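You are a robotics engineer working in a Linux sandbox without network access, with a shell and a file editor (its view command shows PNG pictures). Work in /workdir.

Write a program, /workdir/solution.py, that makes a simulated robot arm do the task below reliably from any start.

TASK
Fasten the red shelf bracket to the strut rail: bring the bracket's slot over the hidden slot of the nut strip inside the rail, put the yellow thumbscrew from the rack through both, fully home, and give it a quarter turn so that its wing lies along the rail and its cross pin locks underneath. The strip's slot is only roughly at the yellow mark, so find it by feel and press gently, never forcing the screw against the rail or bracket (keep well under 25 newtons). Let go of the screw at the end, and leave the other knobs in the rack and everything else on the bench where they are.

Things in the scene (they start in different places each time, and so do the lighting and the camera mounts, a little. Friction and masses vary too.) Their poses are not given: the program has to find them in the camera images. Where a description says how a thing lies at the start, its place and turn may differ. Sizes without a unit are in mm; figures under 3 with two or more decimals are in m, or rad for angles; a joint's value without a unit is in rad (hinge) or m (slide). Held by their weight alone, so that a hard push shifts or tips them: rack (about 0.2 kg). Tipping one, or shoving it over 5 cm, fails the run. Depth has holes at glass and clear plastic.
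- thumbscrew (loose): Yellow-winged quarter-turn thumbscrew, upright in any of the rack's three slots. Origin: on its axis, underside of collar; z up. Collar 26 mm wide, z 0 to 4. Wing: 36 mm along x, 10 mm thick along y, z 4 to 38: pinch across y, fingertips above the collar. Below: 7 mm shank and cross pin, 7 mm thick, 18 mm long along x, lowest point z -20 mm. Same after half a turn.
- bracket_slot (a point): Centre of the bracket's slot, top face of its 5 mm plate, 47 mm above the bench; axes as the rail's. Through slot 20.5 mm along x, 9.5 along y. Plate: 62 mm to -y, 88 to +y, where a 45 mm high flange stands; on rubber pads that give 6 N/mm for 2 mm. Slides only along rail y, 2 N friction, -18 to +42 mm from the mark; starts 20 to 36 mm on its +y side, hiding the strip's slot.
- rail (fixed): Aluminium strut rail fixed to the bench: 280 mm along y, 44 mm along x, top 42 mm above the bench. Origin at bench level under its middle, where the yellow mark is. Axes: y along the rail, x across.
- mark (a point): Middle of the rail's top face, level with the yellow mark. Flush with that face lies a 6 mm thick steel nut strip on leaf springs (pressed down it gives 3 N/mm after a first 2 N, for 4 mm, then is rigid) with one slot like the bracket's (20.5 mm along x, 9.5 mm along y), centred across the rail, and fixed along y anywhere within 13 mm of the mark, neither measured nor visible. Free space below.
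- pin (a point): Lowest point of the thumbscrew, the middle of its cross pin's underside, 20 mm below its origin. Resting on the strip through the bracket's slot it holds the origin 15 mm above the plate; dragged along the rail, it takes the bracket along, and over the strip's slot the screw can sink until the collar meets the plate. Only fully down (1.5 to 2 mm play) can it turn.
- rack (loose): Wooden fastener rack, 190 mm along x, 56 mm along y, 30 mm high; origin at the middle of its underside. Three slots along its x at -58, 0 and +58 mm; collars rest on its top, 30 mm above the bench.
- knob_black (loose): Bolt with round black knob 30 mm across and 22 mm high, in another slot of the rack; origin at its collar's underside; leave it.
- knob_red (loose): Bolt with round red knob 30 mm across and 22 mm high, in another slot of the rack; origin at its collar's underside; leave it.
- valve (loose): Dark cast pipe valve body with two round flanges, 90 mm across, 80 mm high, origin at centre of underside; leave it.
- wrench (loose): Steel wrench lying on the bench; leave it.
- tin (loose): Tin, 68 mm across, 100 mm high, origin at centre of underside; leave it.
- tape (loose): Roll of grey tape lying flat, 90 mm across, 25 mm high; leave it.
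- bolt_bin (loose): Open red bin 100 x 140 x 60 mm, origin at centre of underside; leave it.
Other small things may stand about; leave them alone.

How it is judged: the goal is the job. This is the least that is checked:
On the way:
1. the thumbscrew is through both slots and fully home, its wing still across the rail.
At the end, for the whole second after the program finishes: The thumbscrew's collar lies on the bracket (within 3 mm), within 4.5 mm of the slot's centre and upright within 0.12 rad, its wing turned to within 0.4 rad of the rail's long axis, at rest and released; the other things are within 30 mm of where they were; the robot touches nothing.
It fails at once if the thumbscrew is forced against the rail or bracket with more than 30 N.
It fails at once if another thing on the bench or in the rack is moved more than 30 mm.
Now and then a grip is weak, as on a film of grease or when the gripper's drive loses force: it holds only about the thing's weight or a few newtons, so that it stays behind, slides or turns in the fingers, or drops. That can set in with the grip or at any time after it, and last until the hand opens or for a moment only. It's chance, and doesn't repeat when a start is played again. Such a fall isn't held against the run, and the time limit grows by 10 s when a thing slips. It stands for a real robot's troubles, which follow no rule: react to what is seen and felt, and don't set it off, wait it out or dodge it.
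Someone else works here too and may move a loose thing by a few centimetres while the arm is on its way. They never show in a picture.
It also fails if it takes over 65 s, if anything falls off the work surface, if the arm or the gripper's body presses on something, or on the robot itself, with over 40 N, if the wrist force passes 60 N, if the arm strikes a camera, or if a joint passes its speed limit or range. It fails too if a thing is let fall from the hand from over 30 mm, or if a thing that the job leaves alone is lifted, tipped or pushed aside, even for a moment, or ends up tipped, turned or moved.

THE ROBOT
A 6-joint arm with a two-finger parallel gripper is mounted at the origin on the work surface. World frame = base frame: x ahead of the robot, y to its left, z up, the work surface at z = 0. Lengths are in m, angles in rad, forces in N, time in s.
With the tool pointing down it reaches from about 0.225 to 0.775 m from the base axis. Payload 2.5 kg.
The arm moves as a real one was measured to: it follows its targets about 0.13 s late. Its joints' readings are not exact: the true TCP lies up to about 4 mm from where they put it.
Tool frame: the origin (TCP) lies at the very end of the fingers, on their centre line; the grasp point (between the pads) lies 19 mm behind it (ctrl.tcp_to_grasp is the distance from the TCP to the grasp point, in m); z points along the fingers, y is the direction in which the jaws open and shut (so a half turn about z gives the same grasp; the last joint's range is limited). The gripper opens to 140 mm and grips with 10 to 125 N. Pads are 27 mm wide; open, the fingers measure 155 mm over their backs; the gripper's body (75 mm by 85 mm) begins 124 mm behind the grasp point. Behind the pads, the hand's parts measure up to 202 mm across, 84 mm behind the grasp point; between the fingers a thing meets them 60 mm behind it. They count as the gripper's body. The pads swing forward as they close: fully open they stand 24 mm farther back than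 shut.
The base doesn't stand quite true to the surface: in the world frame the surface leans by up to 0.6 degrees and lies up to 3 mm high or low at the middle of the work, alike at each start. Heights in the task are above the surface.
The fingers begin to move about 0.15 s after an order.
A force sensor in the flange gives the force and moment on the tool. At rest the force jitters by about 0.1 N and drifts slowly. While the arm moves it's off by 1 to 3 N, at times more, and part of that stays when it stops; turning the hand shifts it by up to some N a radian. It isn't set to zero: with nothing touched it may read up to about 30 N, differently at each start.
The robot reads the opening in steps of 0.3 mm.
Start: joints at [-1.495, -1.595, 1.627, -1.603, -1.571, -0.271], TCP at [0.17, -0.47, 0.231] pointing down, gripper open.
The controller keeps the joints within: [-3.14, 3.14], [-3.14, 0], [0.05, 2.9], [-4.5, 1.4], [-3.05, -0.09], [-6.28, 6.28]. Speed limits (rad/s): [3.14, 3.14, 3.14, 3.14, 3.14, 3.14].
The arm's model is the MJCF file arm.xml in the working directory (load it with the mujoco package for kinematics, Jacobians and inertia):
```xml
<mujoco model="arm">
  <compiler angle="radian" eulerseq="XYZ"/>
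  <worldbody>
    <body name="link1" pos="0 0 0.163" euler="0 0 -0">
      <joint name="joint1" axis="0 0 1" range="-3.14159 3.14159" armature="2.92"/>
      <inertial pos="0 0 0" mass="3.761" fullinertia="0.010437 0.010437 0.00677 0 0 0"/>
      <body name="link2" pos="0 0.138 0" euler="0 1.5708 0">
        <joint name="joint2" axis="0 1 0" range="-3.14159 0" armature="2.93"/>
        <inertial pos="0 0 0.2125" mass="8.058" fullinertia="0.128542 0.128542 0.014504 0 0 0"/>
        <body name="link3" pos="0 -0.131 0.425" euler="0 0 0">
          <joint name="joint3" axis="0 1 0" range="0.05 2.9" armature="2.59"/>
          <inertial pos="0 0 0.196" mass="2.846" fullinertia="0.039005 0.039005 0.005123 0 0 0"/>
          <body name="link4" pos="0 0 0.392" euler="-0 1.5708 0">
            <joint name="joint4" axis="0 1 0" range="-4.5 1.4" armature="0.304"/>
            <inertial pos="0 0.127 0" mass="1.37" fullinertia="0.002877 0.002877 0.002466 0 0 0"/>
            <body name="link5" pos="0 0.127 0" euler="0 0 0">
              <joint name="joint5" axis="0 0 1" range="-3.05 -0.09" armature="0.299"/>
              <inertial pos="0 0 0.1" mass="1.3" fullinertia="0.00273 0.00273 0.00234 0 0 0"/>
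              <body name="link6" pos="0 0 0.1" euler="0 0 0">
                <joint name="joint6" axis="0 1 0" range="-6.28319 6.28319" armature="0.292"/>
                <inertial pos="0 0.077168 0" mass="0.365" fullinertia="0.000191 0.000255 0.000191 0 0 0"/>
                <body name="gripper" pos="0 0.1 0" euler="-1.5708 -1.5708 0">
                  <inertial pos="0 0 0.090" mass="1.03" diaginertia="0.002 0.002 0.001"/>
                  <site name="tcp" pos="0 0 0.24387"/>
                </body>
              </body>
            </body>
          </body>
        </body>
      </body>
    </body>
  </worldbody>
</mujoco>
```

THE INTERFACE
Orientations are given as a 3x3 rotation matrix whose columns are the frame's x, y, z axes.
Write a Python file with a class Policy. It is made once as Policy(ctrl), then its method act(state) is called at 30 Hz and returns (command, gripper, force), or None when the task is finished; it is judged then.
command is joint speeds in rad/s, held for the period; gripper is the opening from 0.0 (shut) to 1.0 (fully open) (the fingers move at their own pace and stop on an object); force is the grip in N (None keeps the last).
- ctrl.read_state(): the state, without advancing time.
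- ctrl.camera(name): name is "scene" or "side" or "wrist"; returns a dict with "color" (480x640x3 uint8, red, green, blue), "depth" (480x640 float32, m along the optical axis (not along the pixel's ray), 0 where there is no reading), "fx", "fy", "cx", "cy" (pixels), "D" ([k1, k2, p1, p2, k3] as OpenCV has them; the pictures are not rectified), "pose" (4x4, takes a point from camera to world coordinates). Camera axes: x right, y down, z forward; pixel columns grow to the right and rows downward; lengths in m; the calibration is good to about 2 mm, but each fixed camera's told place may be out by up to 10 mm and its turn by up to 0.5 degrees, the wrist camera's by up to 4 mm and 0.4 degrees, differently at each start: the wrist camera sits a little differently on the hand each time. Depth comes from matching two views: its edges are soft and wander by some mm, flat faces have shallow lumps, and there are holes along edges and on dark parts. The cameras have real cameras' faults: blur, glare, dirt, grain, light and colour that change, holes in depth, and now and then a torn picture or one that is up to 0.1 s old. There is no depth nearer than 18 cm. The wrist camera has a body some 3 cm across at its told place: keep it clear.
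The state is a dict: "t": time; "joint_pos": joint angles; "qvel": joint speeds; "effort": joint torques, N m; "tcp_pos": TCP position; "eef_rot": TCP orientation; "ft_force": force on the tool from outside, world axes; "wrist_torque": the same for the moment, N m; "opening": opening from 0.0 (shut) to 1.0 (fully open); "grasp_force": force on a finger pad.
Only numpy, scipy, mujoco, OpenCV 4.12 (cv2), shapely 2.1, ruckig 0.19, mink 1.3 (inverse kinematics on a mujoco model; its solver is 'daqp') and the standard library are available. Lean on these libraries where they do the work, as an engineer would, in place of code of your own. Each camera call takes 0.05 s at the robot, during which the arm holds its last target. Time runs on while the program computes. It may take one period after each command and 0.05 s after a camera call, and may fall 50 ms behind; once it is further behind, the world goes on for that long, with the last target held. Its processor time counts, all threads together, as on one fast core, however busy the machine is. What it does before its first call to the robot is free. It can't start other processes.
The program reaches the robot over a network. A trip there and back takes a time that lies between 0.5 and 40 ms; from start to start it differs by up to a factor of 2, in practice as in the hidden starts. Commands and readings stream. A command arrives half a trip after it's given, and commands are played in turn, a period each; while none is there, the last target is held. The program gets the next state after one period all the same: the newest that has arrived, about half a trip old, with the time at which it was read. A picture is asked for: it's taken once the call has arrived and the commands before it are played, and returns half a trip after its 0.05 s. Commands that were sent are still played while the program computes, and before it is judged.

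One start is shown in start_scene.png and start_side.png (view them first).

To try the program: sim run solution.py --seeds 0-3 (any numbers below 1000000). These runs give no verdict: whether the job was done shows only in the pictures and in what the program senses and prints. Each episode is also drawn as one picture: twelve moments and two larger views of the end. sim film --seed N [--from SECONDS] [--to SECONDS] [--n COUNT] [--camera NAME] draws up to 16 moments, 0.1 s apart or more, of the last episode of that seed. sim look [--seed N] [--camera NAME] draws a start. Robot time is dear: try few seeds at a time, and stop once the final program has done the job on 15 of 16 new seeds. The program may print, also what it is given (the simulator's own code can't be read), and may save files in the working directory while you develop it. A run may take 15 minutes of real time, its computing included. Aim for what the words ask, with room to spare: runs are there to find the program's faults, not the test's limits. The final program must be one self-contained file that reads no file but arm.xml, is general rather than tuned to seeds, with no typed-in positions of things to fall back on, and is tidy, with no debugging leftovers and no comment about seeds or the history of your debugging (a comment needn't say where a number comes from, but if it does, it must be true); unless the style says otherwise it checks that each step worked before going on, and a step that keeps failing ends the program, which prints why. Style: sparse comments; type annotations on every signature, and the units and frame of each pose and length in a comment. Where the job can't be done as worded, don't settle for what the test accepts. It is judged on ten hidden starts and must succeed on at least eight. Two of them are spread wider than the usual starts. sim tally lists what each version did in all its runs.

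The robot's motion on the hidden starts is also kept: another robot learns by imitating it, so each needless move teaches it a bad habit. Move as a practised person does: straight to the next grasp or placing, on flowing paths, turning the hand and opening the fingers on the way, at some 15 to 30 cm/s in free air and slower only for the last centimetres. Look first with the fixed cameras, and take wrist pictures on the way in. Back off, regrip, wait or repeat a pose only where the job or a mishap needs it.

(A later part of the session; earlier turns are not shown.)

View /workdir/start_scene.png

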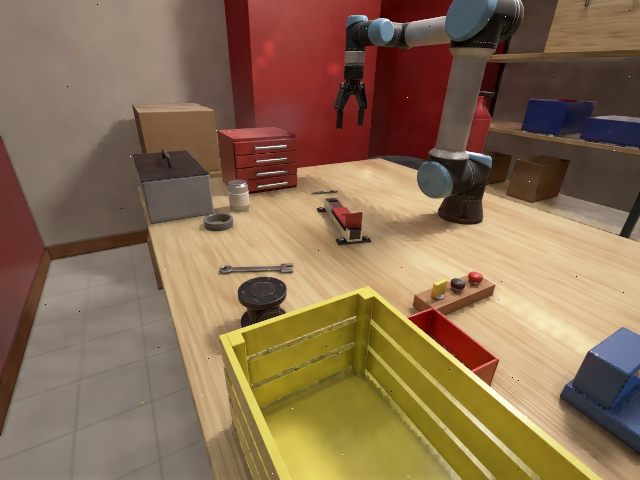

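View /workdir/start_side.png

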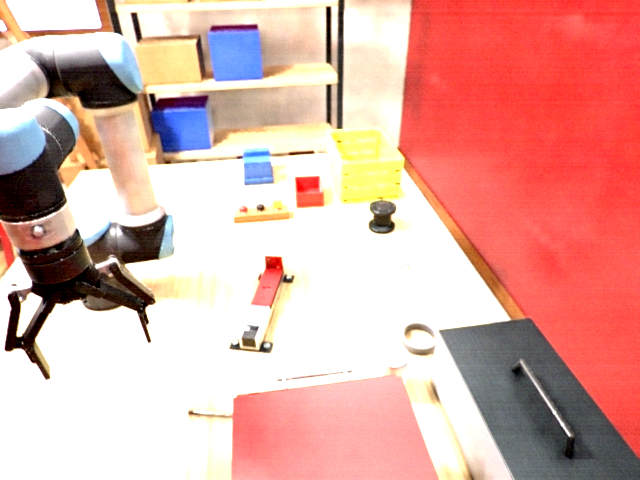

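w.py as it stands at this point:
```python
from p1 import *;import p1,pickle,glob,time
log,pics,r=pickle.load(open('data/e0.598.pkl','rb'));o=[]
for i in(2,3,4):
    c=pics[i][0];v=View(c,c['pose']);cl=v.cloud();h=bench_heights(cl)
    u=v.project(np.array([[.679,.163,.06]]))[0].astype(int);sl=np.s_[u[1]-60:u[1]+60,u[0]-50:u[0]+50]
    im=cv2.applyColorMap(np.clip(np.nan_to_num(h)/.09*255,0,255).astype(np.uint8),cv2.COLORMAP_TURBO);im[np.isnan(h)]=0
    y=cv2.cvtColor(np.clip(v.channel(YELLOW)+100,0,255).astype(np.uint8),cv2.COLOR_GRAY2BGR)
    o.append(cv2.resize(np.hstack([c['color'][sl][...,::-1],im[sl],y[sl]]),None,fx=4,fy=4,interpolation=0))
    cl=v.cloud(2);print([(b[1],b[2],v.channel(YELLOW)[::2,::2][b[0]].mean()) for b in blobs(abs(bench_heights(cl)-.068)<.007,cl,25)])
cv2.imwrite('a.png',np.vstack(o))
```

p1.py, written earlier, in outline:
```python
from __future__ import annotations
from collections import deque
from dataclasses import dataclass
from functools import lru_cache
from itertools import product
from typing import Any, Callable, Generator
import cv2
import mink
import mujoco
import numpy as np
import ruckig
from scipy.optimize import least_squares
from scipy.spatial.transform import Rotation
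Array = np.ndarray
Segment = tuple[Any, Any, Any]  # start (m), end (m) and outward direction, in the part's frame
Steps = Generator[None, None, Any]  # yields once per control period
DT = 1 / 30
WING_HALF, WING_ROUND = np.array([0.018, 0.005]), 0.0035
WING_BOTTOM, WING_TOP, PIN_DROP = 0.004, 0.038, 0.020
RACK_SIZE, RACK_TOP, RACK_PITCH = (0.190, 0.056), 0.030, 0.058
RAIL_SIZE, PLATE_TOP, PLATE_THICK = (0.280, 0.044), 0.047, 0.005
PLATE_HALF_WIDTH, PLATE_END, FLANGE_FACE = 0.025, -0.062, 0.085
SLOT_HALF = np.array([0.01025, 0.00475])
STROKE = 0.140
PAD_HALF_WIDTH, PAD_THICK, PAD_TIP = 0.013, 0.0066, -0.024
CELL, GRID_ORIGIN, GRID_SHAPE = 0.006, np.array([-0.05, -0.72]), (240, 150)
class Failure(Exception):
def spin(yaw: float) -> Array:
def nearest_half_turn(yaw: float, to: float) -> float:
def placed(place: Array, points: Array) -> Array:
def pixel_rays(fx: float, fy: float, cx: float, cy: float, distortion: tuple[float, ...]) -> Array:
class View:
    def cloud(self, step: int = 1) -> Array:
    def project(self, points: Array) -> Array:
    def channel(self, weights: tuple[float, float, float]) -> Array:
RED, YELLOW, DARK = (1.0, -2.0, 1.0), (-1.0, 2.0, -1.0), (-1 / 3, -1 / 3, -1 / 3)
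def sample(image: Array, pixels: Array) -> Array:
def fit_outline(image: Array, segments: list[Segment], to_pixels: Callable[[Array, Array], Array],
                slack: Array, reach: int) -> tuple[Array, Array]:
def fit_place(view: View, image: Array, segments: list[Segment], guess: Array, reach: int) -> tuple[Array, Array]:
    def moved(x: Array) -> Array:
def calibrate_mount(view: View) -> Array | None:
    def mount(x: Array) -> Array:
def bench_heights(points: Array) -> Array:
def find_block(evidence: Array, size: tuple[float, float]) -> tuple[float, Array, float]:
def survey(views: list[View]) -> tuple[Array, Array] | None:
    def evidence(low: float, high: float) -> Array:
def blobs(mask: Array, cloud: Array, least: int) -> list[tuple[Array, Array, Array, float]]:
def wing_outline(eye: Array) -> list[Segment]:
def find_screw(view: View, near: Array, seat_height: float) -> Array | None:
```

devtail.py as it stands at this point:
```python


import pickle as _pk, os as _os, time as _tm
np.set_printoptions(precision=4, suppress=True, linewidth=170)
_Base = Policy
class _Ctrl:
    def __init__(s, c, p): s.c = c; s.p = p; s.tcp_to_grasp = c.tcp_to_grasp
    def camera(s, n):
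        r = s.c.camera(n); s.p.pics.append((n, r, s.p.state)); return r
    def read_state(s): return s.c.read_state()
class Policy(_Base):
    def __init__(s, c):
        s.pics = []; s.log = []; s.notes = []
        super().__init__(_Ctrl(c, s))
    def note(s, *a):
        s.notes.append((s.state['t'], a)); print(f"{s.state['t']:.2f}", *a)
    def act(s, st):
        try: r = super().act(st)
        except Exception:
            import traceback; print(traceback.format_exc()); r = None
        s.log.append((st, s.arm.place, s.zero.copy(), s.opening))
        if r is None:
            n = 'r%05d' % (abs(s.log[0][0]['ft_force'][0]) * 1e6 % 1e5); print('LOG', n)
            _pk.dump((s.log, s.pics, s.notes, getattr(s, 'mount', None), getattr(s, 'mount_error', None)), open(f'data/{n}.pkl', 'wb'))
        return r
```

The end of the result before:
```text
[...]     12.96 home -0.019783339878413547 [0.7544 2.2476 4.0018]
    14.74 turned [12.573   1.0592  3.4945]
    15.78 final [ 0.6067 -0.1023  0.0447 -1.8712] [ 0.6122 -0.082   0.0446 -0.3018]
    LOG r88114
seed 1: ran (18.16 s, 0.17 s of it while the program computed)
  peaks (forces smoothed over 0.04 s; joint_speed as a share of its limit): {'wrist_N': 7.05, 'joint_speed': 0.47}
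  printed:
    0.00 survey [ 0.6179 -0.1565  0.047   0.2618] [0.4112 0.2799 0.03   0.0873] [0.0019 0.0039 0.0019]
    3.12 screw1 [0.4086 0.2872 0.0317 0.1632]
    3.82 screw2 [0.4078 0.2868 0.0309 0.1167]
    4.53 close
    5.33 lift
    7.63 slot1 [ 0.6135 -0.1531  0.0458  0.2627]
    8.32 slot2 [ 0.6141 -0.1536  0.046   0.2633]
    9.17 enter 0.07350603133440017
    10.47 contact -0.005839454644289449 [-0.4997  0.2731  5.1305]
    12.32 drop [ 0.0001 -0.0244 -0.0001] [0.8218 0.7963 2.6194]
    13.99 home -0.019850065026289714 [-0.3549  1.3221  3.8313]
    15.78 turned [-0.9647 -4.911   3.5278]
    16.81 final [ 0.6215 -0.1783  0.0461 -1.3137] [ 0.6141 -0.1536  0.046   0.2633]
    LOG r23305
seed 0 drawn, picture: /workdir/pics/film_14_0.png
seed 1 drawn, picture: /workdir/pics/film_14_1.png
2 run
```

```bash
cd /workdir; python -c "import matplotlib" ; cat > tr.py <<'E'
import pickle,sys,numpy as np,cv2
def plot(n,t0=0,t1=99):
    log,pics,notes,*_=pickle.load(open(f'data/{n}.pkl','rb'))
    log=[l for l in log if t0<=l[0]['t']<=t1];t=np.array([l[0]['t'] for l in log]);W=1800
    yaw=[a[1][3] for _,a in notes if a[0].startswith('slot') and a[1] is not None][-1];c,s=np.cos(yaw),np.sin(yaw);R=np.array([[c,-s,0],[s,c,0],[0,0,1]])
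    P=np.array([l[0]['tcp_pos'] for l in log]);F=np.array([l[0]['ft_force']-log[-1][2] for l in log])@R;M=np.array([l[0]['wrist_torque'] for l in log]);M=(M-M[0])@R
    G=np.array([[l[0]['opening']*140,l[0]['grasp_force']/4] for l in log])
    out=[]
    for name,Y,lo,hi in(('F',F,-14,14),('pos',(P-P[len(P)//2])@R*1e3,-30,30),('M',M,-2,2),('grip',G,0,20)):
        im=np.full((260,W,3),255,np.uint8);X=((t-t[0])/(t[-1]-t[0])*(W-1))
        for v in np.linspace(lo,hi,5):y=int(259-(v-lo)/(hi-lo)*259);cv2.line(im,(0,y),(W,y),(210,)*3);cv2.putText(im,f'{name} {v:g}',(0,max(y,12)),0,.45,(0,0,0))
        for s_ in range(int(t[0])+1,int(t[-1])+1):x=int((s_-t[0])/(t[-1]-t[0])*W);cv2.line(im,(x,0),(x,260),(230,)*3);cv2.putText(im,str(s_),(x,255),0,.45,(0,0,0))
        for k in range(Y.shape[1]):cv2.polylines(im,[np.c_[X,259-(Y[:,k]-lo)/(hi-lo)*259].astype(np.int32)],False,[(0,0,220),(0,160,0),(220,0,0)][k],1,cv2.LINE_AA)
        out.append(im)
    return np.vstack(out)
if __name__=='__main__':cv2.imwrite('a.png',np.vstack([plot(*[float(x) if i else x for i,x in enumerate(a.split(','))]) for a in sys.argv[1:]]))
E
python tr.py r88114,4,17 r23305,4,17
cat > w.py <<'E'
import pickle,sys,numpy as np,cv2
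rows=[]
for n in sys.argv[1:]:
    log,pics,*_=pickle.load(open(f'data/{n}.pkl','rb'))
    rows.append(np.hstack([cv2.resize(p[1]['color'][200:400,290:390,::-1],None,fx=2.6,fy=2.6,interpolation=cv2.INTER_CUBIC) for p in pics[5:12]]))
cv2.imwrite('b.png',np.vstack(rows))
E
python w.py r88114 r23305
```

View /workdir/pics/film_14_0.png

View /workdir/a.png

View /workdir/b.png

```text
Traceback (most recent call last):
  File "<string>", line 1, in <module>
    import matplotlib
ModuleNotFoundError: No module named 'matplotlib'
```

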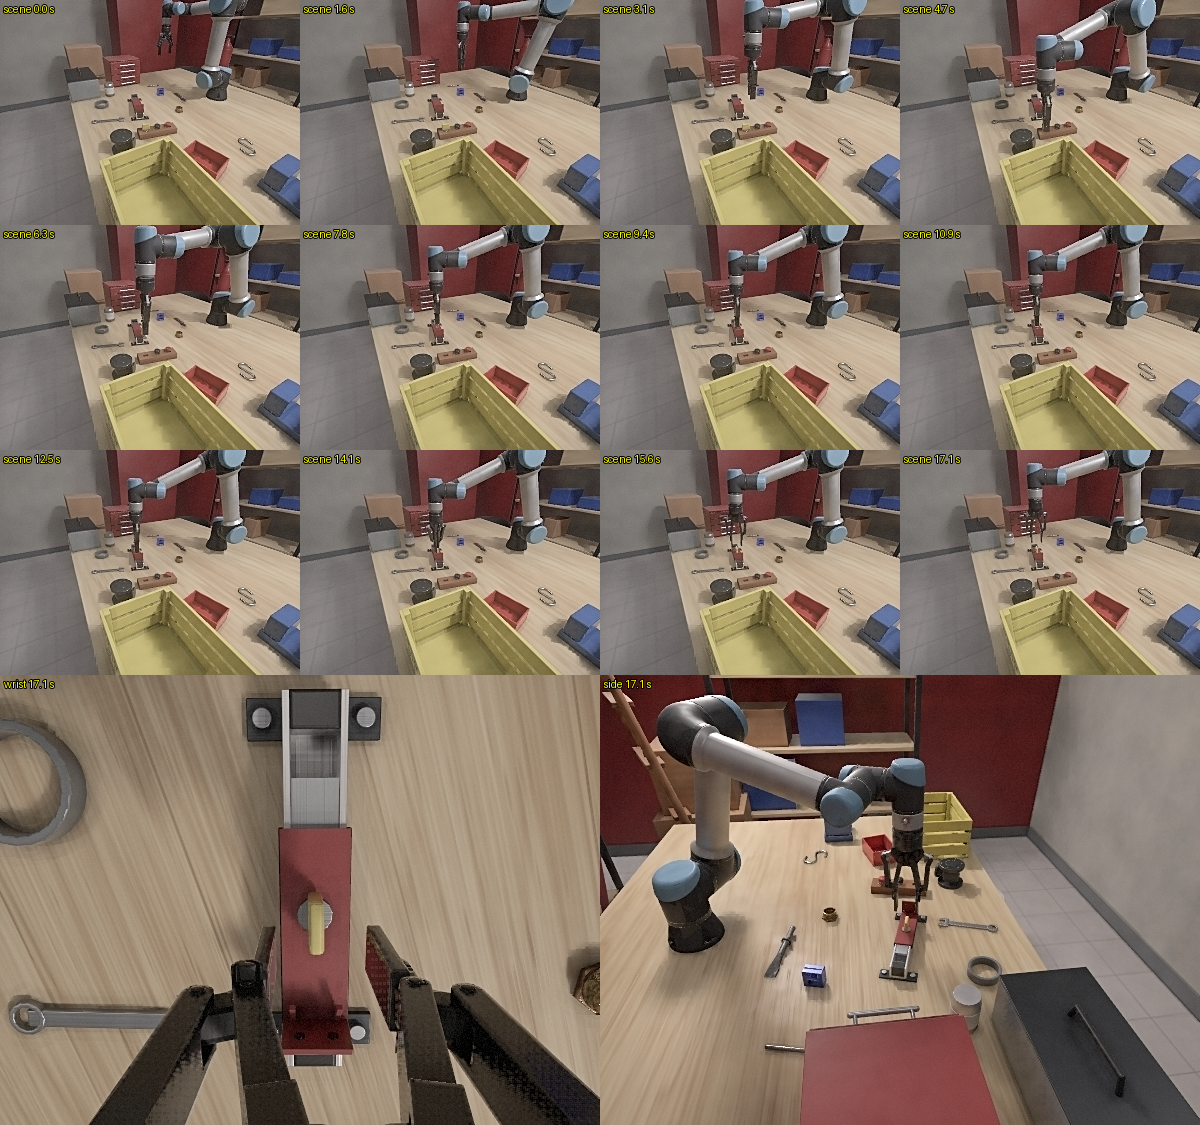

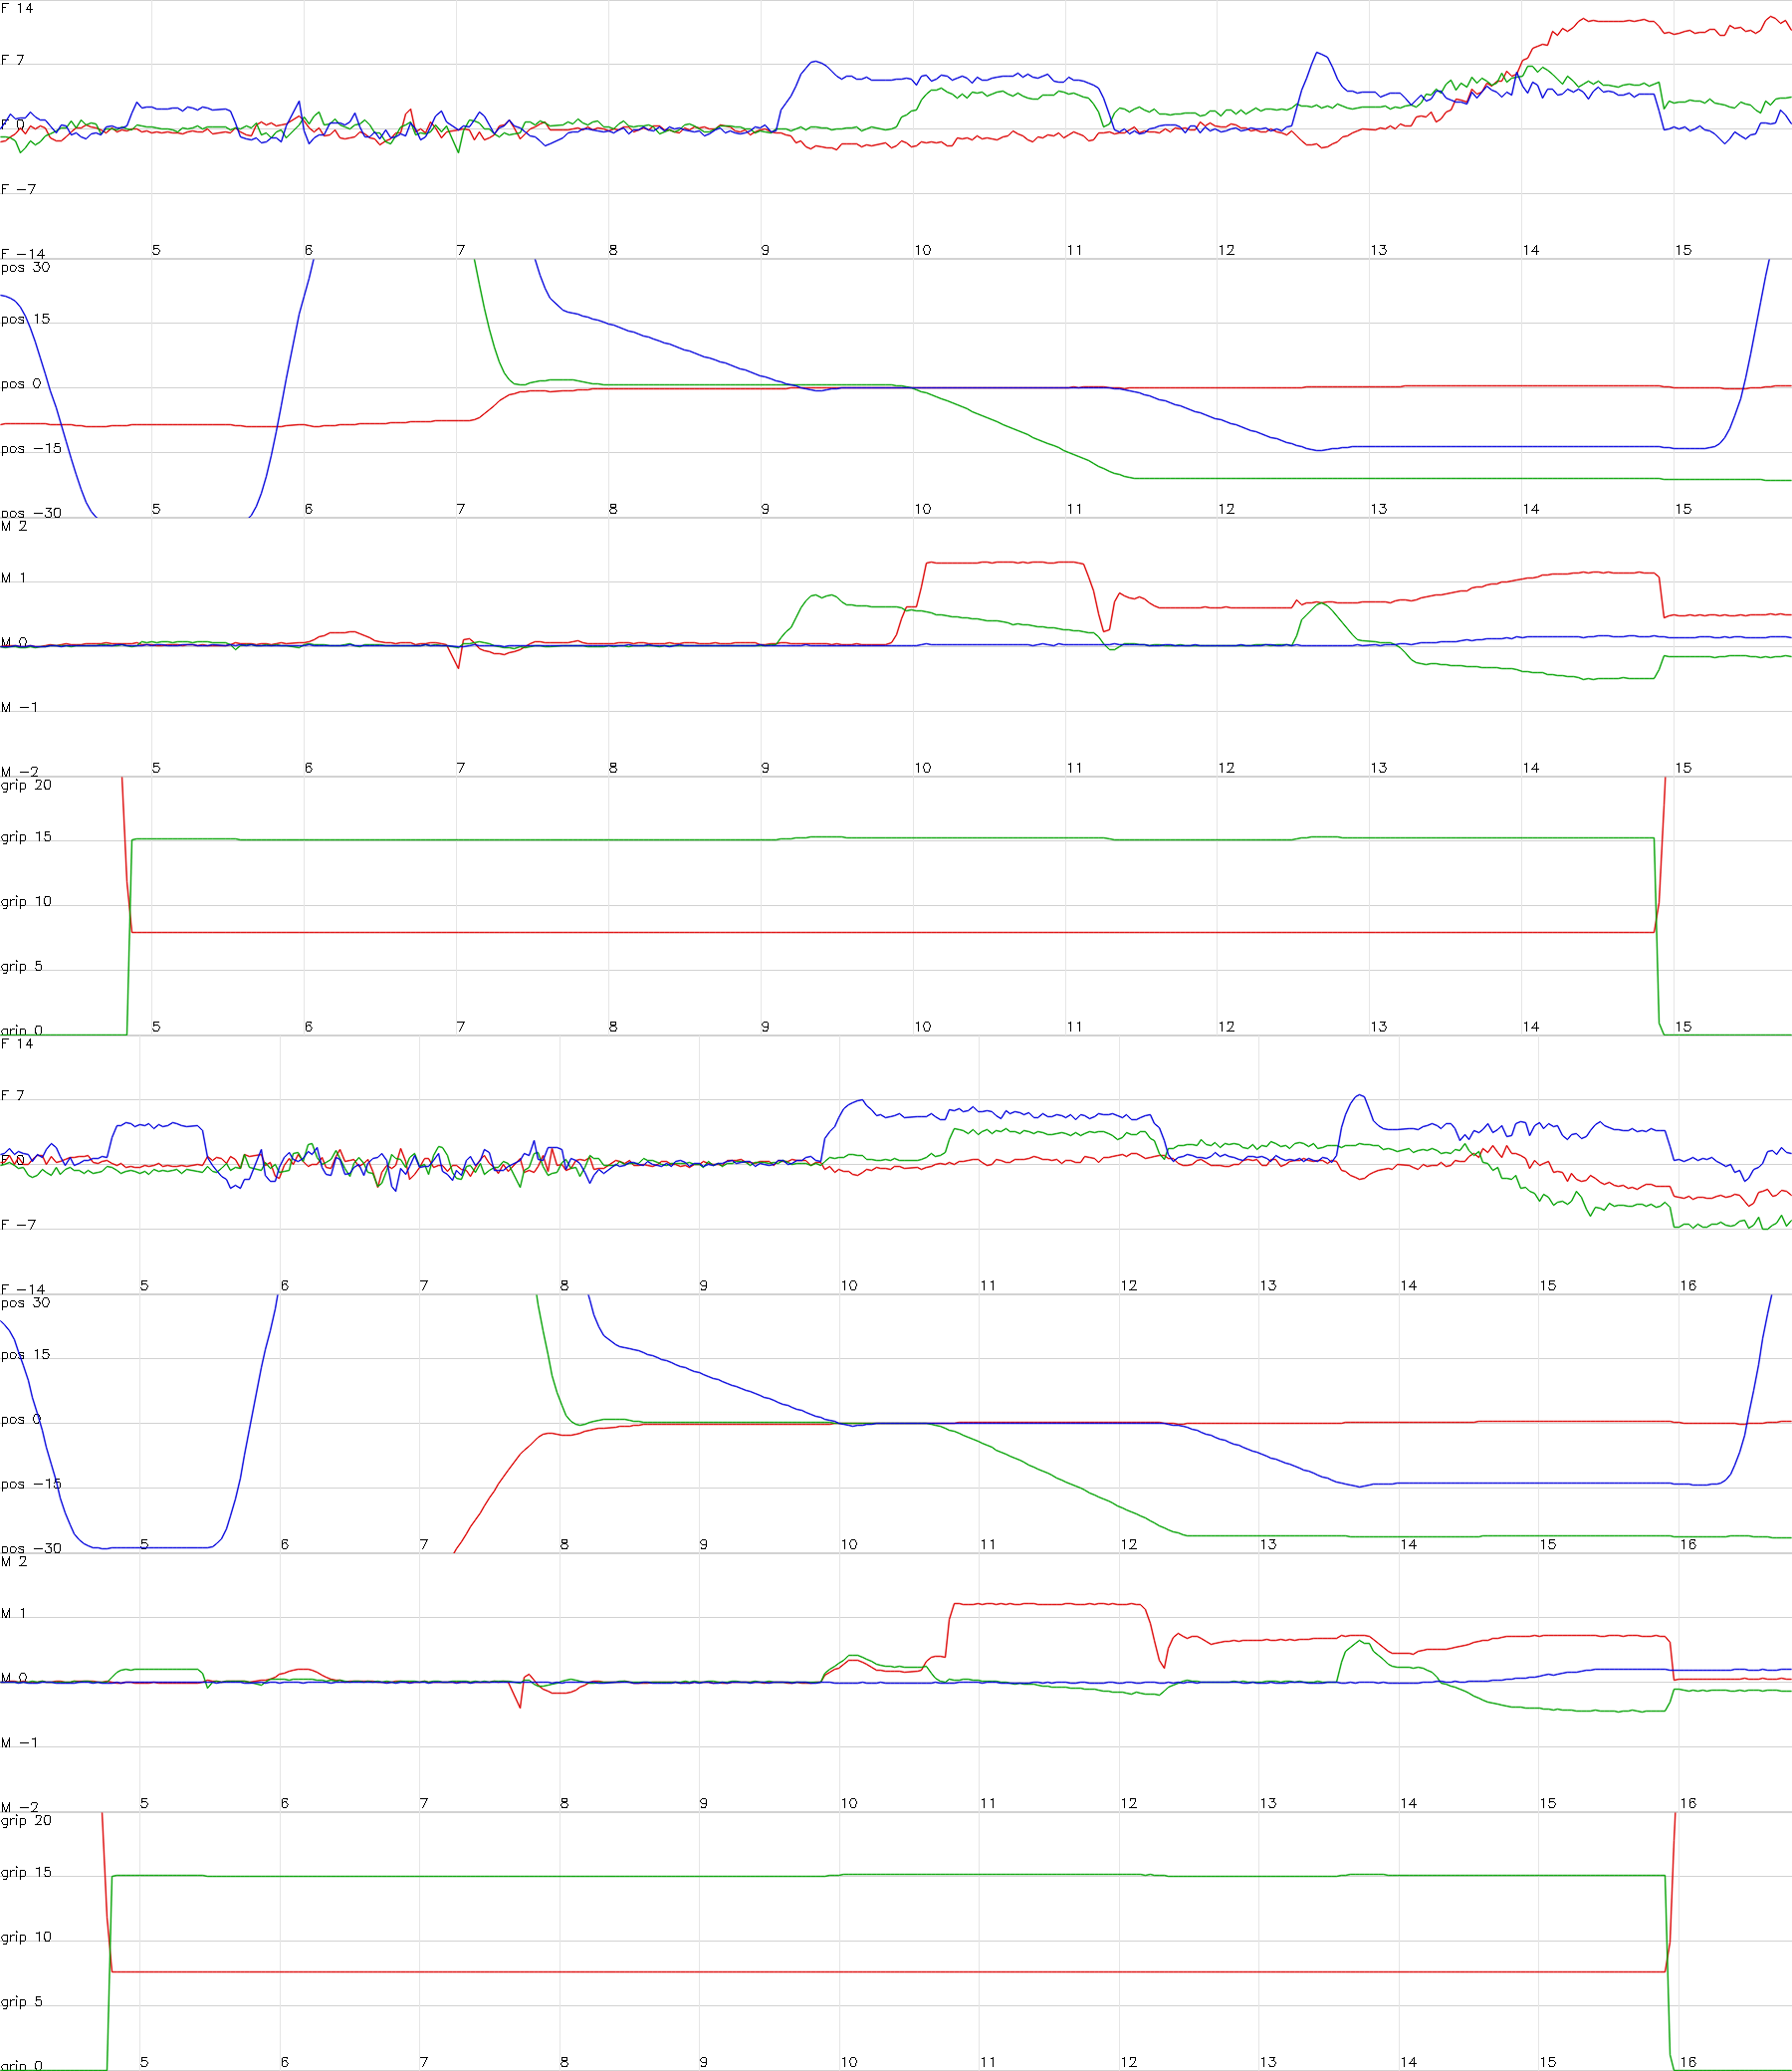

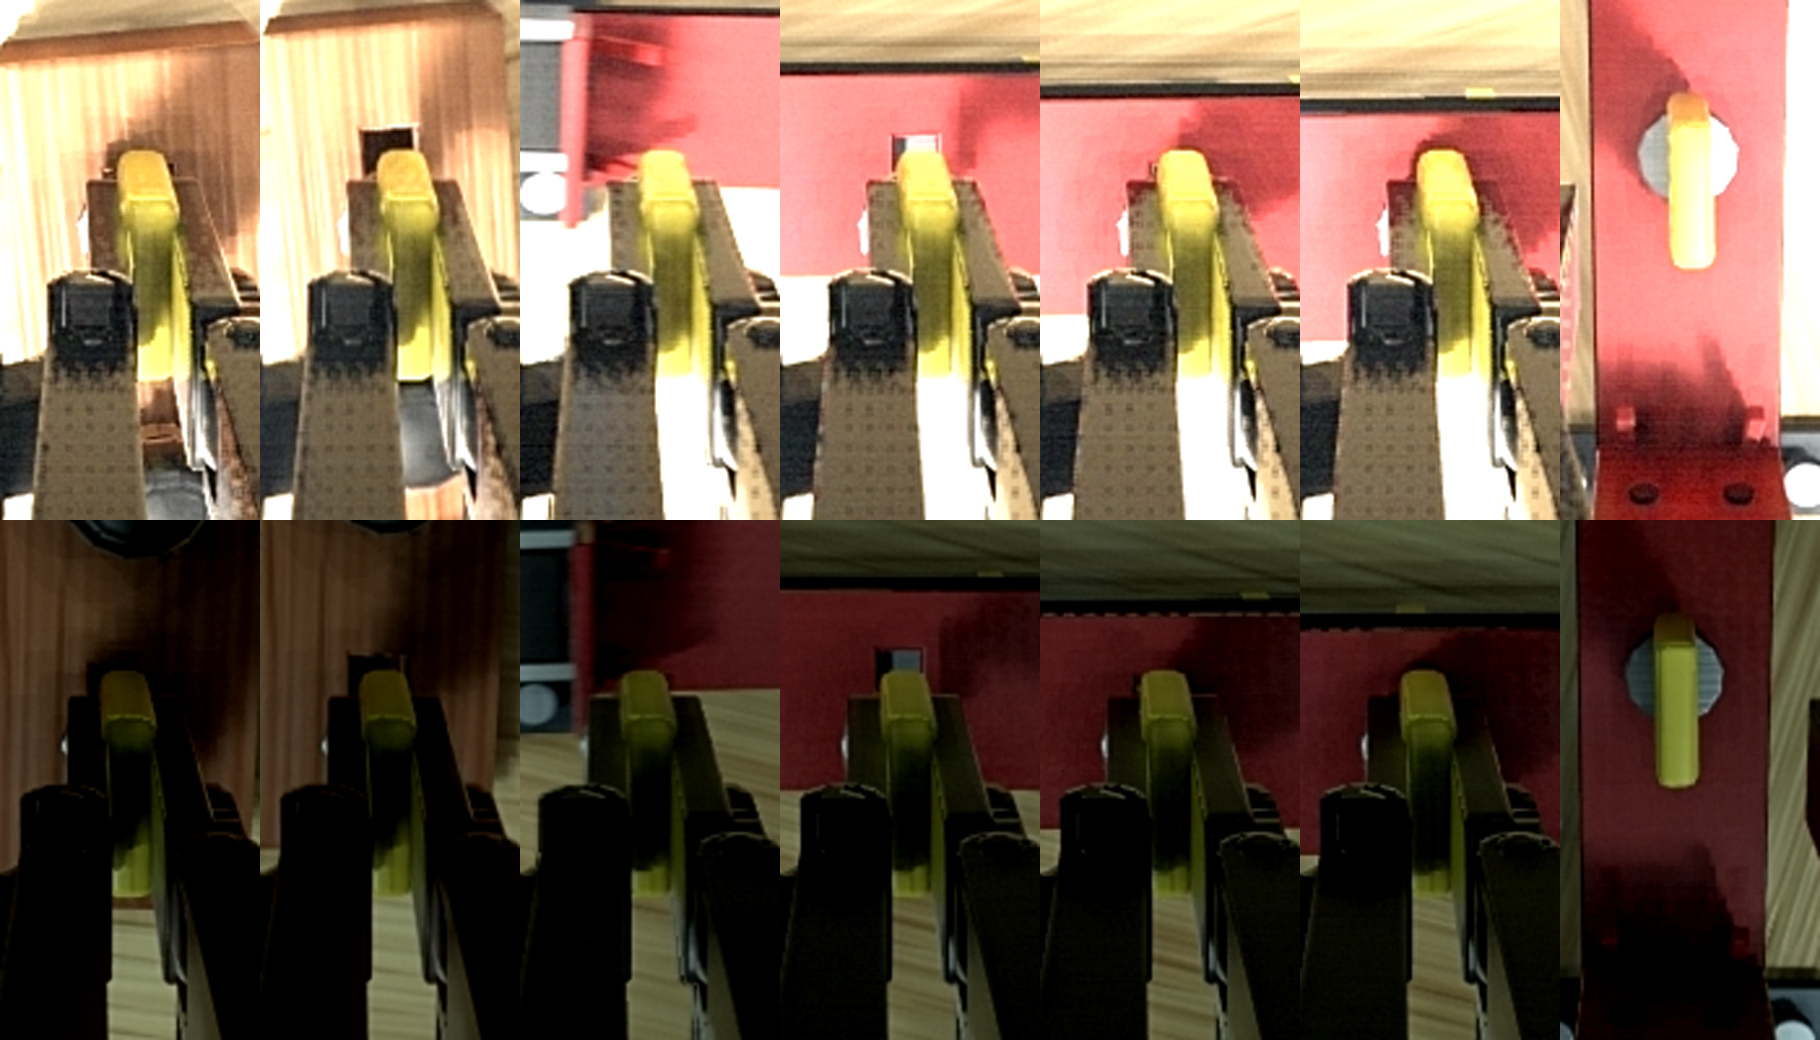

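```bash
cd /workdir; cat > w.py <<'E'
from p1 import *;import pickle,sys
np.set_printoptions(precision=2,suppress=True,linewidth=170)
rows=[]
for n in sys.argv[1:]:
    log,pics,notes,M,C=pickle.load(open(f'data/{n}.pkl','rb'));row=[]
    T=np.diag([1.,-1,-1,1])@M
    for p in pics[5:11]:
        v=View(p[1],T);cl=v.cloud();h=cl[...,2]+.0075
        im=cv2.applyColorMap(np.clip((np.nan_to_num(h)+.04)/.09*255,0,255).astype(np.uint8),cv2.COLORMAP_TURBO);im[np.isnan(h)]=0
        row.append(cv2.resize(im[200:400,290:390],None,fx=2.6,fy=2.6,interpolation=0))
        g=np.array([0,0,-.0075,0]);segs=[s for s in wing_outline(T[:3,3]-g[:3]) if abs((s[1]-s[0])[1])>1e-4];y=v.channel(YELLOW);o=[]
        for s in segs:
            out=np.array(s[2]);x,f=fit_outline(y,[s],lambda x,P:v.project(placed(g,P+out*x[0])),np.array([.005]),1);o+=[x[0]*1e3,f[0]]
        k=(abs(cl[...,1])<.003)&(cl[...,0]>.01)&(h>0)&(h<.045)
        print(np.array(o),[s[0][0].round(3) for s in segs],k.sum(),[ (z,np.nanmedian(cl[k&(abs(h-z*1e-3)<.002),0]).round(4)) for z in(8,14,20,26,32,38)])
    rows.append(np.hstack(row))
cv2.imwrite('b.png',np.vstack(rows))
E
python w.py r88114 r23305 2>/dev/null | sed 's/np.float..//g'
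```

View /workdir/b.png

```text
[-0.26  1.    0.8   1.  ] [(-0.018), (0.018)] 581 [(8, (0.0184)), (14, (0.0186)), (20, (0.0188)), (26, (0.0191)), (32, (0.019)), (38, (0.0145))]
[-1.64  1.    0.84  1.  ] [(-0.018), (0.018)] 445 [(8, (0.0179)), (14, (0.0188)), (20, (0.019)), (26, (0.0192)), (32, (0.0195)), (38, (0.0145))]
[-1.63  1.    0.93  1.  ] [(-0.018), (0.018)] 435 [(8, (0.018)), (14, (0.0183)), (20, (0.0186)), (26, (0.0189)), (32, (0.0191)), (38, (0.0145))]
[-1.48  1.    0.61  1.  ] [(-0.018), (0.018)] 448 [(8, (0.0179)), (14, (0.0186)), (20, (0.0189)), (26, (0.0193)), (32, (0.0193)), (38, (0.0146))]
[-1.5   1.    0.88  1.  ] [(-0.018), (0.018)] 452 [(8, (0.0179)), (14, (0.0183)), (20, (0.0185)), (26, (0.0187)), (32, (0.0188)), (38, (0.0144))]
[-1.55  1.    0.82  1.  ] [(-0.018), (0.018)] 510 [(8, (0.0186)), (14, (0.0189)), (20, (0.0191)), (26, (0.0193)), (32, (0.0193)), (38, (0.0143))]
[-0.61  1.   -0.07  1.  ] [(-0.018), (0.018)] 2099 [(8, (0.0717)), (14, (0.0715)), (20, (0.1049)), (26, (0.0178)), (32, (0.0181)), (38, (0.0139))]
[-0.69  1.    0.06  1.  ] [(-0.018), (0.018)] 407 [(8, (0.0174)), (14, (0.0177)), (20, (0.0178)), (26, (0.0178)), (32, (0.018)), (38, (0.0138))]
[-0.52  1.    0.11  1.  ] [(-0.018), (0.018)] 406 [(8, (0.017)), (14, (0.0177)), (20, (0.0178)), (26, (0.0178)), (32, (0.0179)), (38, (0.0138))]
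[-0.6   1.    0.11  1.  ] [(-0.018), (0.018)] 427 [(8, (0.0174)), (14, (0.018)), (20, (0.0179)), (26, (0.0179)), (32, (0.018)), (38, (0.0138))]
[-0.59  1.    0.19  1.  ] [(-0.018), (0.018)] 422 [(8, (0.0174)), (14, (0.0177)), (20, (0.0178)), (26, (0.0181)), (32, (0.0183)), (38, (0.014))]
[-0.59  1.   -0.05  1.  ] [(-0.018), (0.018)] 457 [(8, (0.018)), (14, (0.0183)), (20, (0.0181)), (26, (0.0181)), (32, (0.0181)), (38, (0.014))]
```

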